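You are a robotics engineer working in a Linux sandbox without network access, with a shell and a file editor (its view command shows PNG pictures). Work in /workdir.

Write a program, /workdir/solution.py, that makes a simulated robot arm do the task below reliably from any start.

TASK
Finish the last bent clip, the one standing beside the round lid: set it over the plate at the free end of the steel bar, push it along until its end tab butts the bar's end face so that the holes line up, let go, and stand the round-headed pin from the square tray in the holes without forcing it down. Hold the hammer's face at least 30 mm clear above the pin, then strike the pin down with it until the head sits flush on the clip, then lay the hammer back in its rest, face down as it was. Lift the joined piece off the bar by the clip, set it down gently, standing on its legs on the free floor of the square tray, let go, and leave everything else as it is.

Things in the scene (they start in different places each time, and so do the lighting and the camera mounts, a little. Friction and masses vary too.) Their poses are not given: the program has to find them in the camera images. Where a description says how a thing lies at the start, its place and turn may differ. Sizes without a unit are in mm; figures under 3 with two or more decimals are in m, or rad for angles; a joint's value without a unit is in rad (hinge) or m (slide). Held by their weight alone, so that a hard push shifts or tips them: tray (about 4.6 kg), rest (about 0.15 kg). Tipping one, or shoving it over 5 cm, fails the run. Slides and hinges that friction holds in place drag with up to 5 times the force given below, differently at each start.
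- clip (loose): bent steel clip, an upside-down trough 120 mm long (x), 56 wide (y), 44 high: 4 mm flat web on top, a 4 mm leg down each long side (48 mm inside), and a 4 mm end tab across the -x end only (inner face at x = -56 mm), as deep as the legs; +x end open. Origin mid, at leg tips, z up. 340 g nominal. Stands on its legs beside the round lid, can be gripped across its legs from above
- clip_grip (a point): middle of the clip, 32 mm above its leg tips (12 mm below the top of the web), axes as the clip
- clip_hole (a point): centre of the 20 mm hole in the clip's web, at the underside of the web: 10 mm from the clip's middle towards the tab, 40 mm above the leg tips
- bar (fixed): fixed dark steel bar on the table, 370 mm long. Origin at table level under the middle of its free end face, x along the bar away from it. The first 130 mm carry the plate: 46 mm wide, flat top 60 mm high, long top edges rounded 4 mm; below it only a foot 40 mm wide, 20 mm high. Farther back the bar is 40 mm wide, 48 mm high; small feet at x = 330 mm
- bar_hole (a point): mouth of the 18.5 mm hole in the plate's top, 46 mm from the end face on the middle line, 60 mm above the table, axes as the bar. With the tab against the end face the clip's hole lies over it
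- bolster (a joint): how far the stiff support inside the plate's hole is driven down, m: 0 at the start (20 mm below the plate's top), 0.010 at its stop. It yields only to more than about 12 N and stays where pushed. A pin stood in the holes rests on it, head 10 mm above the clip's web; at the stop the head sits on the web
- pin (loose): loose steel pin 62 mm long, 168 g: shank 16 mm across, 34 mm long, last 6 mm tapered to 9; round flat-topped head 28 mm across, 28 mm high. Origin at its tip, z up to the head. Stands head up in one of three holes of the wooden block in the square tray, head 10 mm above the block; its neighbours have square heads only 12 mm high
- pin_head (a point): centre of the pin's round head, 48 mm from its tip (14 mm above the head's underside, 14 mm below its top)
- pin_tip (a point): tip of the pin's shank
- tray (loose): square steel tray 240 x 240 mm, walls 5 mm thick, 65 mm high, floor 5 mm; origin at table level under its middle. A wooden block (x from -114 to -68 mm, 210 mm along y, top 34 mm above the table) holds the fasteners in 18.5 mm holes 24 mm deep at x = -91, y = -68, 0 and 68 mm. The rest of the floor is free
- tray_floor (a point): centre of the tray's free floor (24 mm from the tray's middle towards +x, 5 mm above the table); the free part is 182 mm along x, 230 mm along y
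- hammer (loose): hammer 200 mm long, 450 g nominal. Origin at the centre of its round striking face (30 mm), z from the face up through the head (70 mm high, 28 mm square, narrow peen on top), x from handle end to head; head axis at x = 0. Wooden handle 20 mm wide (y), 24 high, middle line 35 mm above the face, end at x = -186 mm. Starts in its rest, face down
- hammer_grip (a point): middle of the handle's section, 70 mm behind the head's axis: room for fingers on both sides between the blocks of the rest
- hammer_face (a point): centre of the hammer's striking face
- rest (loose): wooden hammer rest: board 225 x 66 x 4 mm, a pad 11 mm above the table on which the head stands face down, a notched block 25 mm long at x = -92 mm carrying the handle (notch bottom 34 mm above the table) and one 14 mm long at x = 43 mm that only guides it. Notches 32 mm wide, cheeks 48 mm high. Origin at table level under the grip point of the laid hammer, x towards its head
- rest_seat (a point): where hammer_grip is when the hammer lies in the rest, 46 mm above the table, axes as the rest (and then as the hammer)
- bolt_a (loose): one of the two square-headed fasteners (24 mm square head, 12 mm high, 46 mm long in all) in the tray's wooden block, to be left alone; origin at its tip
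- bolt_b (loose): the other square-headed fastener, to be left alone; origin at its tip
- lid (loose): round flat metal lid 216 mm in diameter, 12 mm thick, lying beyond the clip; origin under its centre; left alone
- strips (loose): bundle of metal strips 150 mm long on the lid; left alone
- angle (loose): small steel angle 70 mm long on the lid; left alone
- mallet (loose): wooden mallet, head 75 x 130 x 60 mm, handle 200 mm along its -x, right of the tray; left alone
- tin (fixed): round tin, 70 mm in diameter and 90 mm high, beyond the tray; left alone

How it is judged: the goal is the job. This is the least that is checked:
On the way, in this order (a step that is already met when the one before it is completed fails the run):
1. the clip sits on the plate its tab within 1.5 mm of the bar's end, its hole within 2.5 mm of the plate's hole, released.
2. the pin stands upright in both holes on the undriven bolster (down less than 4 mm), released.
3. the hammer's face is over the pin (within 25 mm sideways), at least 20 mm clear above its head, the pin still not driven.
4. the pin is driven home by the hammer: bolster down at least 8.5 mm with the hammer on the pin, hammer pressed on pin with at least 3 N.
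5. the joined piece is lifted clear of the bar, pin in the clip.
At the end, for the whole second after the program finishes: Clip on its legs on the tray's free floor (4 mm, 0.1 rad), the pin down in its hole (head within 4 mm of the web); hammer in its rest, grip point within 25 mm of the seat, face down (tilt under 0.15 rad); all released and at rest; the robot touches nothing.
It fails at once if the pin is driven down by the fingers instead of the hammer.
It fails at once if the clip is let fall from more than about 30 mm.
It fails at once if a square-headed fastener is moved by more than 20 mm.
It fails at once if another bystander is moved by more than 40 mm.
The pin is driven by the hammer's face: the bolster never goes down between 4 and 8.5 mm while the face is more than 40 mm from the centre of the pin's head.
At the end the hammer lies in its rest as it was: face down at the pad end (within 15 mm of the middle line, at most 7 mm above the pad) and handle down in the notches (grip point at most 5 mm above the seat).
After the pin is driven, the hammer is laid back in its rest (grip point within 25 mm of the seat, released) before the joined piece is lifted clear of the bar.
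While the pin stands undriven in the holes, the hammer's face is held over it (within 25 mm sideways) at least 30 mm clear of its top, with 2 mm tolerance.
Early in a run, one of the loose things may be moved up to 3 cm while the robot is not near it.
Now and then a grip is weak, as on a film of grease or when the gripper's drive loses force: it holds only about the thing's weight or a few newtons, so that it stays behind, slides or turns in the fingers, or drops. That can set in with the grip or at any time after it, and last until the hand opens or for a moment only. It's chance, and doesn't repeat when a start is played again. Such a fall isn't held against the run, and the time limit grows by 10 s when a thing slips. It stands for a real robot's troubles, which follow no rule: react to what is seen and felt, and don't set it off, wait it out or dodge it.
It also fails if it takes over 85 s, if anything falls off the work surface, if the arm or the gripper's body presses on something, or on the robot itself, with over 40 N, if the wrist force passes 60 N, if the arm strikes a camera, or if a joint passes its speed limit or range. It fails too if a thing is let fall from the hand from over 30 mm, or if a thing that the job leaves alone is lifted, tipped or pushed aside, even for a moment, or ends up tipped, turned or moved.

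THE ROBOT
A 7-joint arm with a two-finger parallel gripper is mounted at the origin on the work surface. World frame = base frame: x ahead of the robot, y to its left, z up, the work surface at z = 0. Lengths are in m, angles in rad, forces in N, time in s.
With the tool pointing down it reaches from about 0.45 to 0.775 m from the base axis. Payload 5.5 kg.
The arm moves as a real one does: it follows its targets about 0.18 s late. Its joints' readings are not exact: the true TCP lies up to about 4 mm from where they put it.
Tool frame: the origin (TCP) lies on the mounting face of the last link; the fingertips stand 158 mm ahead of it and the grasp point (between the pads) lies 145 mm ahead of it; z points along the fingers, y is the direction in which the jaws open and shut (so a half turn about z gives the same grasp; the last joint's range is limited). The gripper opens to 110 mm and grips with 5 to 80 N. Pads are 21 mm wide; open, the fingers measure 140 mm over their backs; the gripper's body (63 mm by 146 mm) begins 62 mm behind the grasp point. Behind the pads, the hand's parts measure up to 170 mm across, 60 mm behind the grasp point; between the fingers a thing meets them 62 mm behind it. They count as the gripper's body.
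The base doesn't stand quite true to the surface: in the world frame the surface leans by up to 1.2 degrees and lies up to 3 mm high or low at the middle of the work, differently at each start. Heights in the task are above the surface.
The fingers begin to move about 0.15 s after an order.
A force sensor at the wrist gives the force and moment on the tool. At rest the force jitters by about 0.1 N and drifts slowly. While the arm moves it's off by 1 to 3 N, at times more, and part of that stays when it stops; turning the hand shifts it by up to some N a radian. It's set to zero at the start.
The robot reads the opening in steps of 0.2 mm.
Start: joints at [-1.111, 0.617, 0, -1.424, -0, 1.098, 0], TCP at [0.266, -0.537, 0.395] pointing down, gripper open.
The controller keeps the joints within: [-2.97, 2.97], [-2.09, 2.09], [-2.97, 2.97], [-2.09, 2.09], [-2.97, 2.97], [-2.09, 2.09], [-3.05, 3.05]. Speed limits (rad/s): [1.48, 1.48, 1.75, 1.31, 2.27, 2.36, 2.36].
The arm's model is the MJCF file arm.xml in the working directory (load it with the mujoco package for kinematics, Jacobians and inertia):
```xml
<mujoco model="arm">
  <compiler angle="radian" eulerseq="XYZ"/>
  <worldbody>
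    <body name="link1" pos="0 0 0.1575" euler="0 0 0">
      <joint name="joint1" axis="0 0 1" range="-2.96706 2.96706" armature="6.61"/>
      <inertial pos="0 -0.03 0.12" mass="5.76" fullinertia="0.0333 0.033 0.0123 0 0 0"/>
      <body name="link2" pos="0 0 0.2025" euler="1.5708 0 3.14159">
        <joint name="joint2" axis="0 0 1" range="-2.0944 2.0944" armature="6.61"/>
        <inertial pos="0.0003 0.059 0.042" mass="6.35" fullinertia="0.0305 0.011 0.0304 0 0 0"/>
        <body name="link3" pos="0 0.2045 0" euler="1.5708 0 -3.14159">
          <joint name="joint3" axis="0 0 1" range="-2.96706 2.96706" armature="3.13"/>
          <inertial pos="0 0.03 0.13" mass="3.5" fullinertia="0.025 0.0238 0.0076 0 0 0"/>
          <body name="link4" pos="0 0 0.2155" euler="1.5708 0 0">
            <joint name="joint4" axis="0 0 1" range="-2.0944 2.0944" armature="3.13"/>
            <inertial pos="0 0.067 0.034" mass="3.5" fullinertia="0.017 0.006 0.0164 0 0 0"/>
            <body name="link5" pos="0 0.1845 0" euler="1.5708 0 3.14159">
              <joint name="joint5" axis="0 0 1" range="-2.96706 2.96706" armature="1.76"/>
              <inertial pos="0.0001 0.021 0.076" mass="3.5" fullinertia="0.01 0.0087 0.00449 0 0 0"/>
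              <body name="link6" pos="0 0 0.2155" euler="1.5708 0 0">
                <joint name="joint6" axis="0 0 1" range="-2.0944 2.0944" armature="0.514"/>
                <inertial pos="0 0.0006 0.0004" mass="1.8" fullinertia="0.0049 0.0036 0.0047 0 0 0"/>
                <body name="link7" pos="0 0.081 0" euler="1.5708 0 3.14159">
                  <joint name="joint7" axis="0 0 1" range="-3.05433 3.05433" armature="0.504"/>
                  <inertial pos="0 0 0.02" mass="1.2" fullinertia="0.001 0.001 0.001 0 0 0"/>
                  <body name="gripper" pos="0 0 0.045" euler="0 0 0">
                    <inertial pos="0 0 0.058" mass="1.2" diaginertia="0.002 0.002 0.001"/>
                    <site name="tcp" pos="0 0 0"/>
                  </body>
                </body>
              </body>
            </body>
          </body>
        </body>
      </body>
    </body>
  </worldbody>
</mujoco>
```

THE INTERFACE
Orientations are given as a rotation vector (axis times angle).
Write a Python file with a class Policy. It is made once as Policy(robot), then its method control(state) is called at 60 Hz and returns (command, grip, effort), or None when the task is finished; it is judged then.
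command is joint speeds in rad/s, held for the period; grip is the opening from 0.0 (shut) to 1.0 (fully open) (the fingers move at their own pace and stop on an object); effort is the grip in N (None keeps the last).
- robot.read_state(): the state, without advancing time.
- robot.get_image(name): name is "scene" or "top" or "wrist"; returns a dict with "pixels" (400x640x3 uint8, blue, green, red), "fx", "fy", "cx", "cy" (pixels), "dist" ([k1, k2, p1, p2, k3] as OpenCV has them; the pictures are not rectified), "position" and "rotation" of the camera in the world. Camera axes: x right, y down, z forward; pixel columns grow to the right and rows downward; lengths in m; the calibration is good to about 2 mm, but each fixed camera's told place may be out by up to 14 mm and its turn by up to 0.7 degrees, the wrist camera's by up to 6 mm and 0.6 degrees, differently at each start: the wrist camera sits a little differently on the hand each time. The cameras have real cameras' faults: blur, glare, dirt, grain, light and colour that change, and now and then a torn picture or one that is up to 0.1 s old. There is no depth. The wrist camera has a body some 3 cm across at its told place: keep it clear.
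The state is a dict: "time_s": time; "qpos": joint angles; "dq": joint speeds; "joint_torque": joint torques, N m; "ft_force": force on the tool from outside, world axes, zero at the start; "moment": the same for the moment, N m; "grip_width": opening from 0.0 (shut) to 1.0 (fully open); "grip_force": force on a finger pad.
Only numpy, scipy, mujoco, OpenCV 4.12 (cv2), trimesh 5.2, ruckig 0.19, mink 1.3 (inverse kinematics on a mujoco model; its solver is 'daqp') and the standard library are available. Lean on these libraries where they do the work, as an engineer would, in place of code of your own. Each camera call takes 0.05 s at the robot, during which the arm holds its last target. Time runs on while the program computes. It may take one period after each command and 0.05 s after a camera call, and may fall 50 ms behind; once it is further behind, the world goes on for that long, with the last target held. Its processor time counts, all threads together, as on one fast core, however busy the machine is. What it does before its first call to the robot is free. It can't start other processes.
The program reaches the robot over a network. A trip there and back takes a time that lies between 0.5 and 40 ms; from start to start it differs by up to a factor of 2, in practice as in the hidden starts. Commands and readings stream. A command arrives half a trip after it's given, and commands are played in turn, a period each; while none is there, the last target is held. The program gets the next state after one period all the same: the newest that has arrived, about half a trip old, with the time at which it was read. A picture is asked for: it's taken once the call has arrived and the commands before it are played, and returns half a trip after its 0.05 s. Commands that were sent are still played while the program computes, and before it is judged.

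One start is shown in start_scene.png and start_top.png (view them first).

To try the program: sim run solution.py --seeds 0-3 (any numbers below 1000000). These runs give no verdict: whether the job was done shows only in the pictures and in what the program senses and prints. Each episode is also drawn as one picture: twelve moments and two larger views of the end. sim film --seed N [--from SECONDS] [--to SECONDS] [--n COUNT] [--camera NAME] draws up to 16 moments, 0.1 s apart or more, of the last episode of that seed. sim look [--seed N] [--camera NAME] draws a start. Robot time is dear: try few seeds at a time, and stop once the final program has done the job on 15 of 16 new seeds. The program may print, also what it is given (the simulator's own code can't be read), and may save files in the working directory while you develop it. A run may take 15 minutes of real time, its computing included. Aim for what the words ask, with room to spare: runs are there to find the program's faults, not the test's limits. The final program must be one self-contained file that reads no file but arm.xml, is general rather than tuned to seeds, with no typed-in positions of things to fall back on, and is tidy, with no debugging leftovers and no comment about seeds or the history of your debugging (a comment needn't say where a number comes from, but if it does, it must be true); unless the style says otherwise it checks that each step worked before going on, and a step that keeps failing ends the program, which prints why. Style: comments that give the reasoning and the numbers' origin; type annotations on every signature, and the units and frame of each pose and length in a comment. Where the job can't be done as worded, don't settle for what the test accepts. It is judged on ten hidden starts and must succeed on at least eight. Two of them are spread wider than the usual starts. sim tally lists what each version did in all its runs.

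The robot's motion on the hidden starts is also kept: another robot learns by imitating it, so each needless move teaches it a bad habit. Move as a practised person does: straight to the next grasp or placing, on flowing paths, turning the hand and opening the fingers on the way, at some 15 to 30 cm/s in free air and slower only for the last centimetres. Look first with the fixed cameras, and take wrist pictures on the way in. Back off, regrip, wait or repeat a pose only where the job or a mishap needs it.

View /workdir/start_scene.png

View /workdir/start_top.png

```bash
cd /workdir; ls -la; sim --help; sim run --help; sim look --help; sim film --help; nproc; python -V
```

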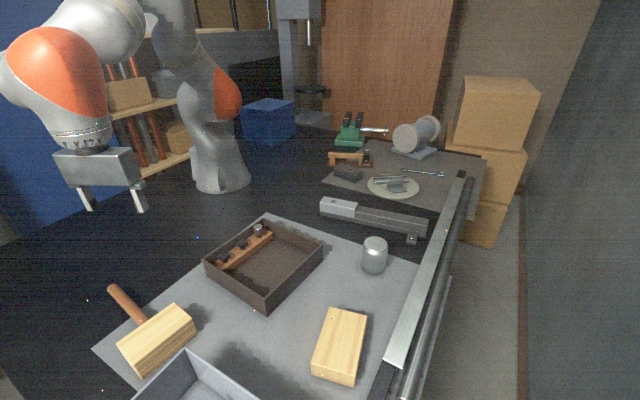

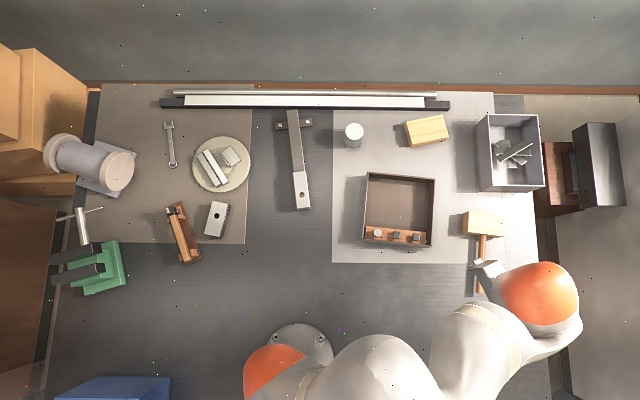

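```text
total 740
drwxr-xr-x  3 agent agent   4096 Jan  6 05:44 .
drwxr-xr-x 23 root  root    4096 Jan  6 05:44 ..
-rw-r--r--  1 agent agent   2236 Jan  1  1970 arm.xml
drwxr-xr-x  2 agent agent   4096 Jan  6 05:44 pics
-rw-r--r--  1 agent agent 441539 Jan  1  1970 start_scene.png
-rw-r--r--  1 agent agent 295340 Jan  1  1970 start_top.png
usage: sim [-h] {run,look,film,tally} ...

positional arguments:
  {run,look,film,tally}

options:
  -h, --help            show this help message and exit
usage: sim run [-h] [--seeds SEEDS] [--film] program

positional arguments:
  program

options:
  -h, --help     show this help message and exit
  --seeds SEEDS
  --film
usage: sim look [-h] [--seed SEED] [--camera CAMERA]

options:
  -h, --help       show this help message and exit
  --seed SEED
  --camera CAMERA
usage: sim film [-h] [--seed SEED] [--from START] [--to STOP] [--n N]
                [--camera CAMERA]

options:
  -h, --help       show this help message and exit
  --seed SEED
  --from START
  --to STOP
  --n N
  --camera CAMERA
4
Python 3.13.15
```

```bash
cd /workdir; mkdir -p data dev; cat > dev/cap0.py <<'E'
import numpy as np, pickle, time, os, glob
class Policy:
    def __init__(s, robot):
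        s.r=robot
    def control(s, st):
        out={'st':st}
        for n in ['top','scene','wrist']:
            out[n]=s.r.get_image(n)
            print(n,{k:np.round(v,4).tolist() for k,v in out[n].items() if k!='pixels'})
        out['top2']=s.r.get_image('top')
        print(st)
        k=len(glob.glob('/workdir/data/c0_*'))
        pickle.dump(out,open(f'/workdir/data/c0_{k}.pkl','wb'))
        return None
E
time sim run dev/cap0.py --seeds 0-1; ls data pics; sim look --seed 0 --camera wrist; sim tally
```

```text
seed 0: ran (1.57 s)
  peaks (forces smoothed over 0.04 s; joint_speed as a share of its limit): {'wrist_N': 0.03, 'joint_speed': 0.0}
  printed:
    top {'fx': 359.5, 'fy': 359.1111, 'cx': 327.5389, 'cy': 200.0, 'dist': [-0.0546, 0.0642, 0.0003, -0.0, -0.0207], 'position': [0.3305, -0.1058, 1.2847], 'rotation': [-2.108, 2.1376, -0.1824]}
    scene {'fx': 291.0111, 'fy': 291.0111, 'cx': 317.7278, 'cy': 204.2333, 'dist': [0.0, 0.0, 0.0, 0.0, 0.0], 'position': [0.9397, -0.8061, 0.6495], 'rotation': [-2.1214, -0.5583, 0.2847]}
    wrist {'fx': 387.35, 'fy': 386.82, 'cx': 329.25, 'cy': 203.15, 'dist': [-0.0568, 0.0683, -0.0002, 0.0008, -0.0218], 'position': [0.3095, -0.5883, 0.3744], 'rotation': [0.6972, -2.9782, -0.3873]}
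    {'time_s': 0.0, 'qpos': array([-1.11100425e+00,  6.17297740e-01,  8.20602980e-06, -1.42439790e+00,
           -1.61225679e-07,  1.09828652e+00,  8.19444448e-06]), 'dq': array([-9.08015881e-04, -4.02945528e-04, -8.34112817e-04,  9.25571593e-05,
            4.75431825e-04,  2.15337434e-03,  1.30982241e-04]), 'joint_torque': array([-2.78440467e-01, -5.97869897e+01, -6.13073521e-01,  2.48869306e+01,
           -6.53179857e-01, -5.31905413e-02,  2.24059886e-02]), 'ft_force': array([0., 0., 0.]), 'moment': array([-0.00139303, -0.00090106, -0.00209534]), 'grip_force': 0.0, 'grip_width': 0.999475113122172}
seed 1: ran (1.55 s)
  peaks (forces smoothed over 0.04 s; joint_speed as a share of its limit): {'wrist_N': 0.03, 'joint_speed': 0.0}
  printed:
    top {'fx': 359.5, 'fy': 359.1111, 'cx': 327.5389, 'cy': 200.0, 'dist': [-0.0546, 0.0642, 0.0003, -0.0, -0.0207], 'position': [0.3242, -0.0765, 1.3004], 'rotation': [-2.1062, 2.1497, -0.1767]}
    scene {'fx': 291.0111, 'fy': 291.0111, 'cx': 317.7278, 'cy': 204.2333, 'dist': [0.0, 0.0, 0.0, 0.0, 0.0], 'position': [0.9558, -0.8172, 0.6028], 'rotation': [-2.0895, -0.5383, 0.3006]}
    wrist {'fx': 387.35, 'fy': 386.82, 'cx': 329.25, 'cy': 203.15, 'dist': [-0.0568, 0.0683, -0.0002, 0.0008, -0.0218], 'position': [0.3096, -0.5883, 0.3744], 'rotation': [0.6972, -2.9782, -0.3873]}
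    {'time_s': 0.0, 'qpos': array([-1.11099908e+00,  6.17302478e-01,  1.00861980e-06, -1.42440316e+00,
            1.49838251e-06,  1.09830034e+00, -2.23314822e-06]), 'dq': array([-8.50696991e-04,  6.72809321e-05,  9.55001440e-04,  1.21567004e-03,
            3.31053895e-04,  1.15248612e-03,  3.22073113e-04]), 'joint_torque': array([ 9.28701203e-01, -5.98876511e+01, -1.42018211e-02,  2.48517521e+01,
           -5.69705920e-01, -3.03463550e-02,  2.20211990e-02]), 'ft_force': array([0., 0., 0.]), 'moment': array([ 0.0020677 , -0.00473081,  0.00139966]), 'grip_force': 0.0, 'grip_width': 0.999475113122172}
2 run
data:
c0_0.pkl
c0_1.pkl

pics:
picture: /workdir/pics/look_1.png
version 1, dev/cap0.py: 2 runs, on seeds 0-1; peak wrist force 0 N, highest fall 0 mm, largest shift of a thing to be left alone 0 mm
The program as it stands hasn't run.

real	0m4.946s
user	0m0.024s
sys	0m0.004s
```

```bash
cd /workdir; sim run dev/cap0.py --seeds 2-11 >/dev/null; cat > dev/v.py <<'E'
import pickle,cv2,numpy as np
ims=[]
for k in range(12):
    d=pickle.load(open(f'data/c0_{k}.pkl','rb'))
    ims.append(cv2.resize(d['top']['pixels'][70:310,120:500],None,fx=1.7,fy=1.7,interpolation=cv2.INTER_CUBIC))
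cv2.imwrite('pics/a.png',np.vstack([np.hstack(ims[i*3:i*3+3]) for i in range(4)]))
d=pickle.load(open(f'data/c0_0.pkl','rb'))
cv2.imwrite('pics/b.png',cv2.resize(d['top']['pixels'][70:310,120:500],None,fx=4,fy=4,interpolation=cv2.INTER_CUBIC))
cv2.imwrite('pics/c.png',cv2.resize(d['scene']['pixels'][100:340,170:500],None,fx=4,fy=4,interpolation=cv2.INTER_CUBIC))
E
python dev/v.py; ls data
```

View /workdir/pics/a.png

View /workdir/pics/b.png

View /workdir/pics/c.png

View /workdir/pics/look_1.png

```text
c0_0.pkl
c0_1.pkl
c0_10.pkl
c0_11.pkl
c0_2.pkl
c0_3.pkl
c0_4.pkl
c0_5.pkl
c0_6.pkl
c0_7.pkl
c0_8.pkl
c0_9.pkl
```

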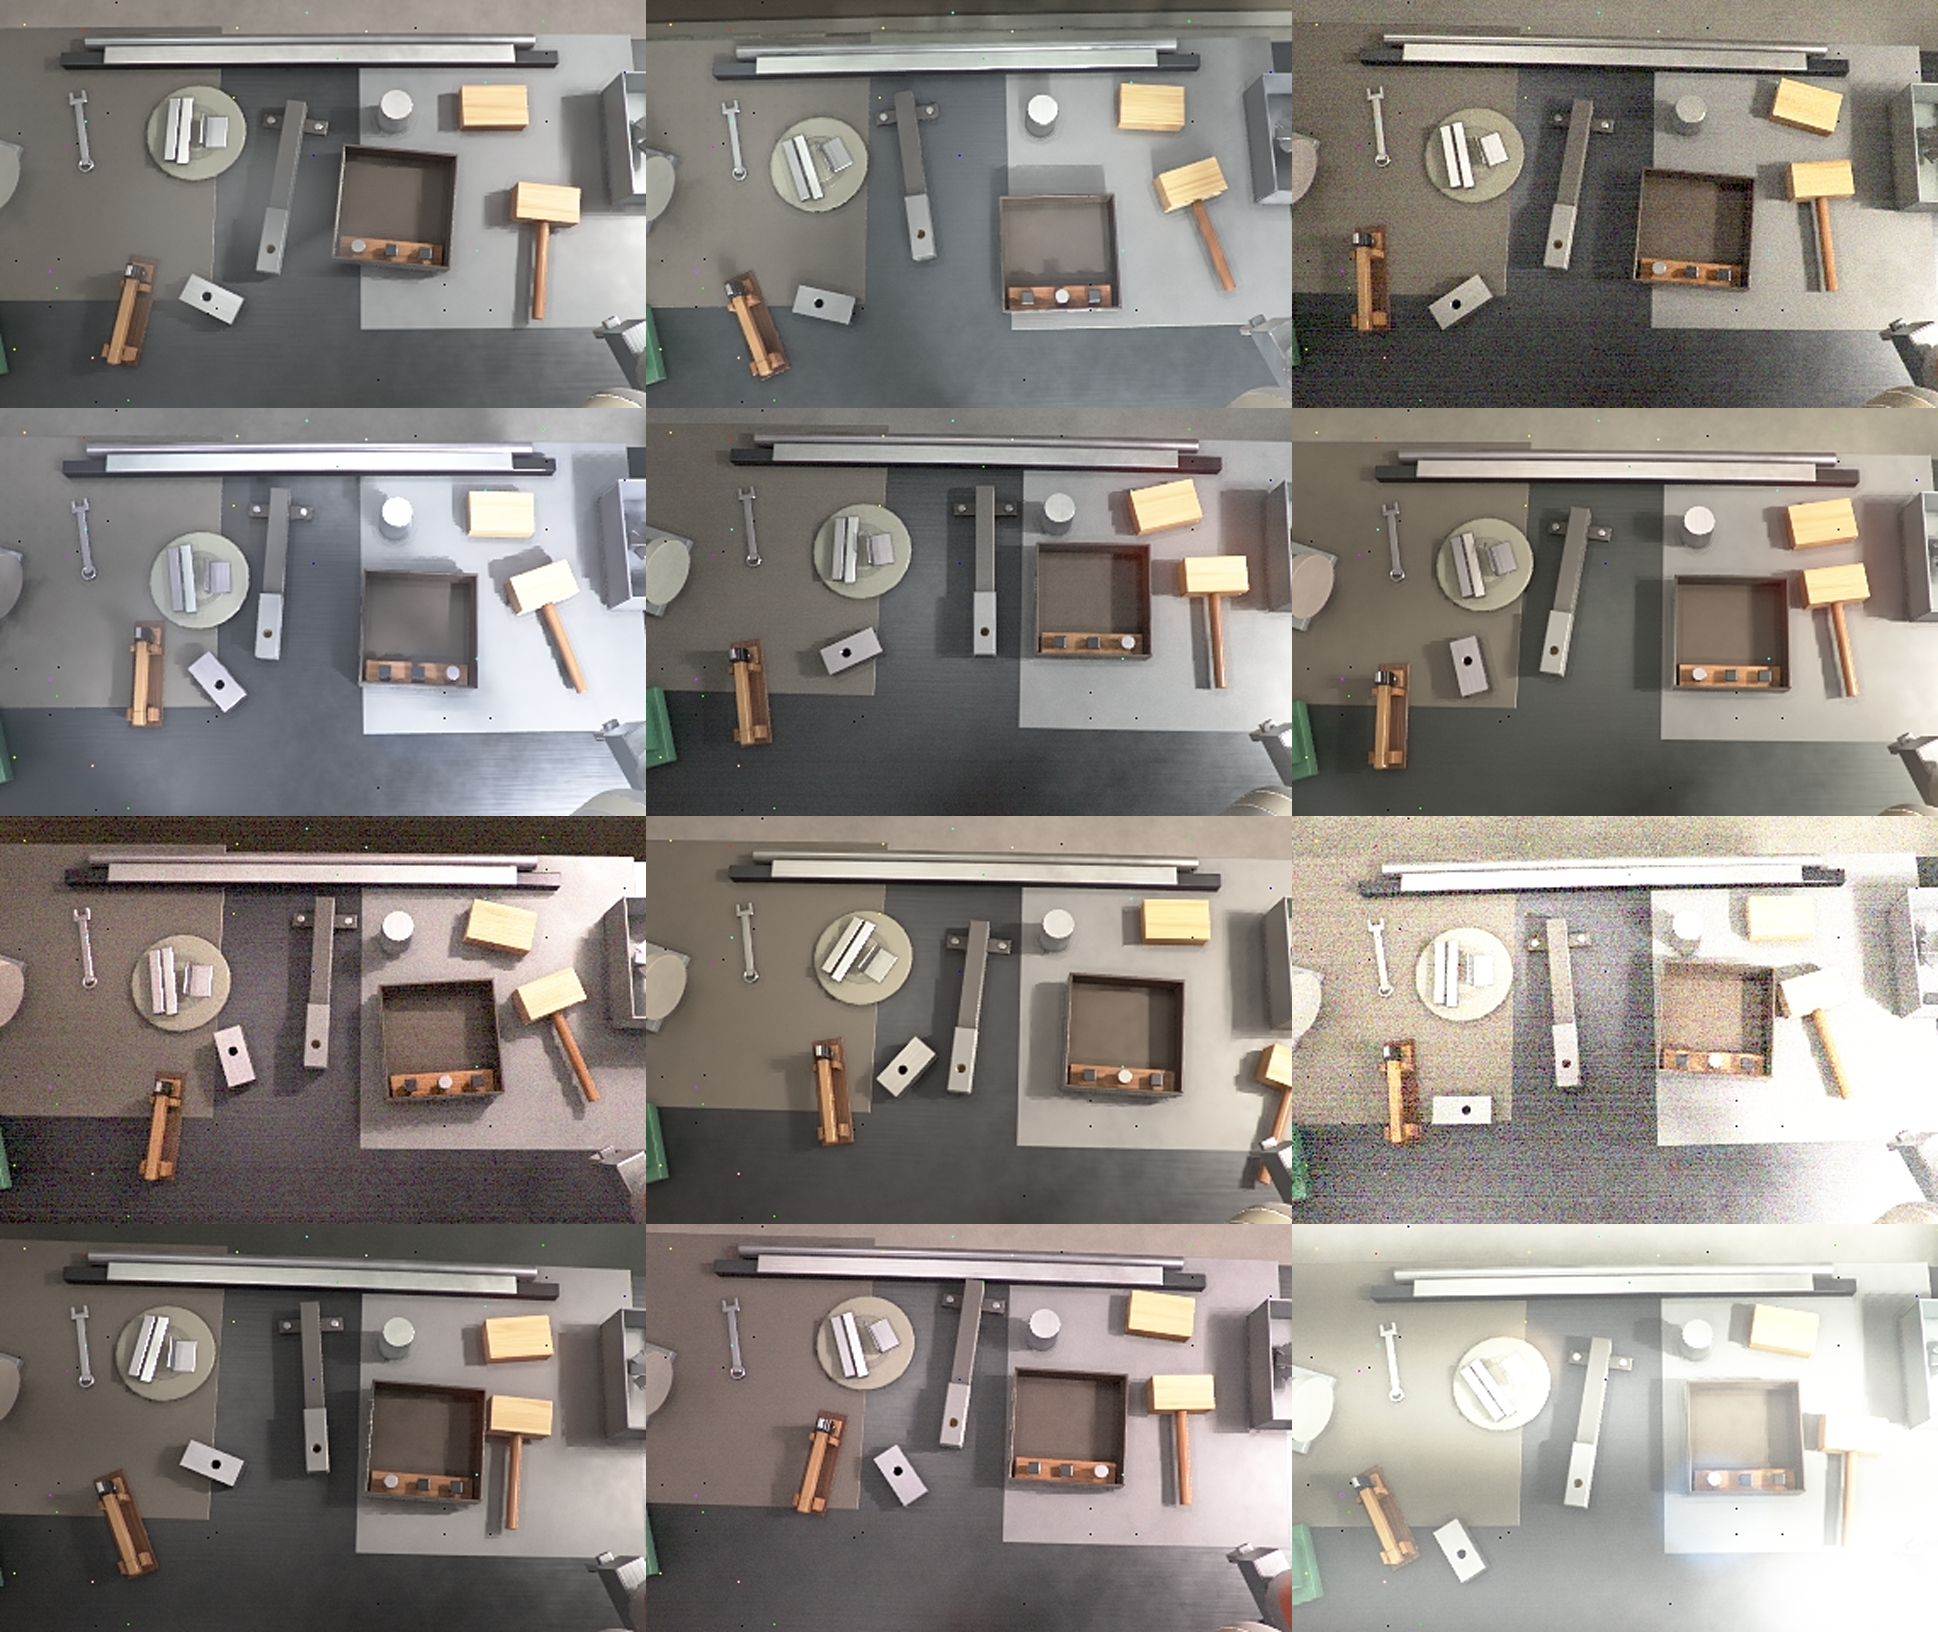

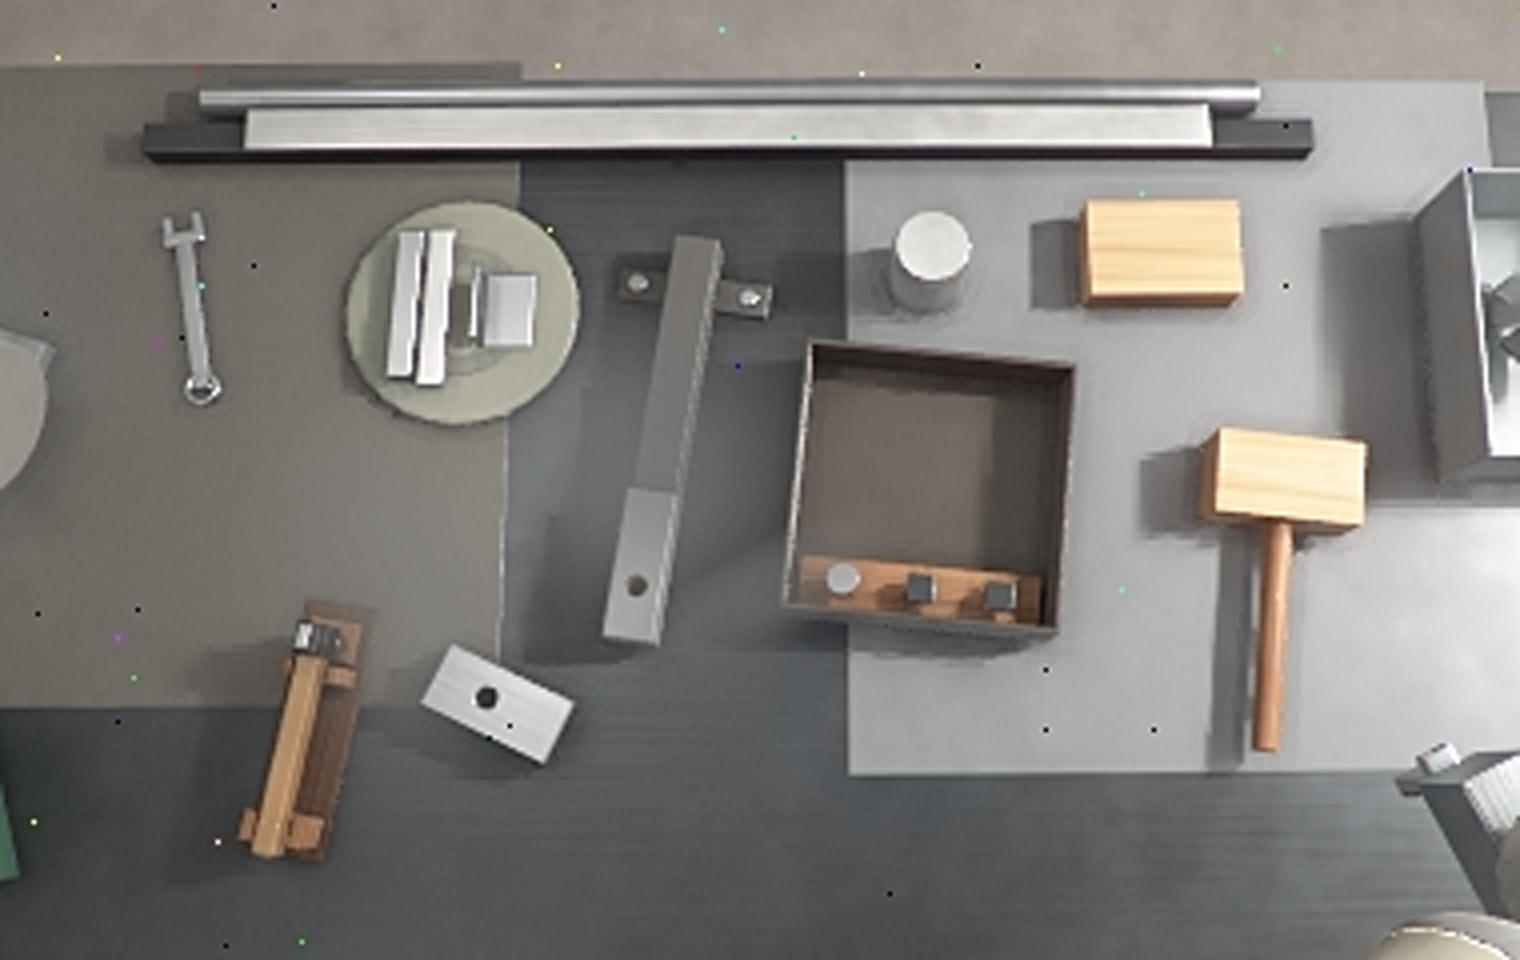

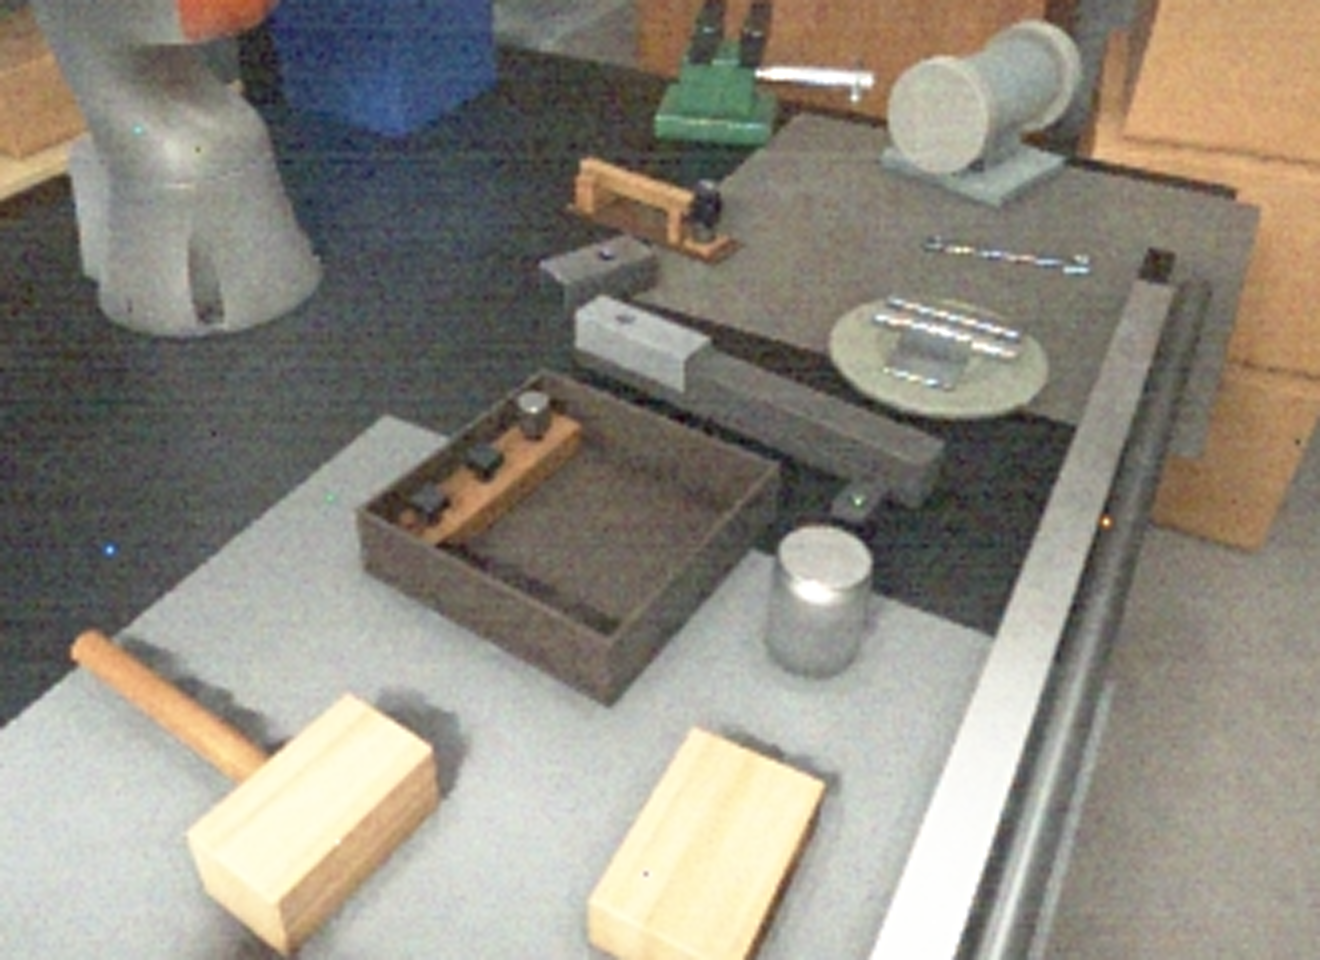

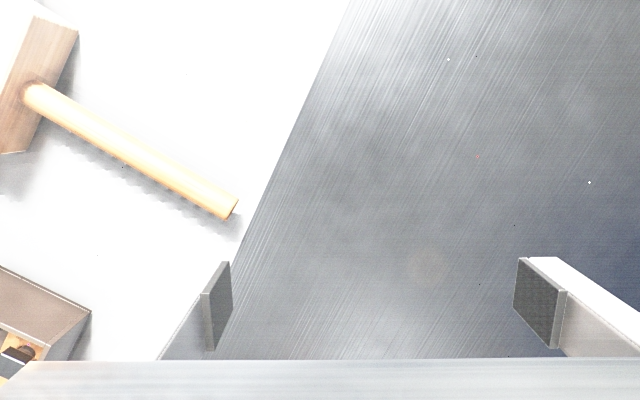

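```bash
cd /workdir; cat > dev/g.py <<'E'
import pickle,cv2,numpy as np,mujoco
from scipy.spatial.transform import Rotation as R
np.set_printoptions(precision=4,suppress=True)
m=mujoco.MjModel.from_xml_path('arm.xml');D=mujoco.MjData(m)
ims=[];ims2=[]
for k in range(12):
    d=pickle.load(open(f'data/c0_{k}.pkl','rb'))
    D.qpos[:]=d['st']['qpos'];mujoco.mj_kinematics(m,D)
    p=D.site_xpos[0];Rt=D.site_xmat[0].reshape(3,3)
    w=d['wrist'];Rc=R.from_rotvec(w['rotation']).as_matrix()
    print(Rt.T@(w['position']-p),R.from_matrix(Rt.T@Rc).as_rotvec(), d['top']['position'], d['scene']['position'],d['wrist'].keys() if k==0 else '')
    ims.append(w['pixels']);ims2.append(d['scene']['pixels'])
print(Rt,'\n',Rt.T@Rc)
cv2.imwrite('pics/a.png',np.vstack([np.hstack(ims[i*3:i*3+3]) for i in range(4)]))
cv2.imwrite('pics/b.png',np.vstack([np.hstack(ims2[i*3:i*3+3]) for i in range(4)]))
E
python dev/g.py
```

View /workdir/pics/a.png

View /workdir/pics/b.png

```text
[-0.0647  0.0163  0.0207] [-0.2045  0.204  -1.5613] [ 0.3305 -0.1058  1.2847] [ 0.9397 -0.8061  0.6495] dict_keys(['pixels', 'fx', 'fy', 'cx', 'cy', 'dist', 'position', 'rotation'])
[-0.0647  0.0163  0.0207] [-0.2045  0.2039 -1.5613] [ 0.3242 -0.0765  1.3004] [ 0.9558 -0.8172  0.6028] 
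[-0.0647  0.0163  0.0207] [-0.2045  0.2039 -1.5613] [ 0.3165 -0.083   1.3098] [ 0.954  -0.7949  0.6239] 
[-0.0647  0.0163  0.0207] [-0.2045  0.204  -1.5613] [ 0.3172 -0.0908  1.286 ] [ 0.9499 -0.8168  0.624 ] 
[-0.0647  0.0163  0.0207] [-0.2045  0.204  -1.5613] [ 0.3072 -0.0886  1.3035] [ 0.9455 -0.8035  0.6363] 
[-0.0647  0.0163  0.0207] [-0.2045  0.204  -1.5613] [ 0.3206 -0.0876  1.3024] [ 0.9623 -0.7749  0.6417] 
[-0.0647  0.0164  0.0207] [-0.2045  0.204  -1.5613] [ 0.3589 -0.0972  1.2999] [ 0.9522 -0.8001  0.6405] 
[-0.0647  0.0164  0.0207] [-0.2045  0.204  -1.5613] [ 0.2854 -0.1124  1.2817] [ 0.9259 -0.8193  0.6041] 
[-0.0647  0.0163  0.0207] [-0.2045  0.204  -1.5613] [ 0.3398 -0.0674  1.3074] [ 0.9505 -0.783   0.6227] 
[-0.0647  0.0164  0.0207] [-0.2045  0.204  -1.5613] [ 0.3476 -0.0737  1.3005] [ 0.9816 -0.7938  0.6081] 
[-0.0647  0.0163  0.0207] [-0.2045  0.204  -1.5613] [ 0.362  -0.105   1.3127] [ 0.9512 -0.7915  0.6276] 
[-0.0647  0.0164  0.0207] [-0.2045  0.2039 -1.5613] [ 0.2992 -0.0803  1.3061] [ 0.9278 -0.7761  0.6388] 
[[-0.4438  0.8961  0.0007]
 [ 0.8961  0.4438 -0.0014]
 [-0.0016  0.     -1.    ]] 
 [[-0.0001  0.9664  0.2572]
 [-1.     -0.0002  0.0003]
 [ 0.0004 -0.2572  0.9664]]
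```

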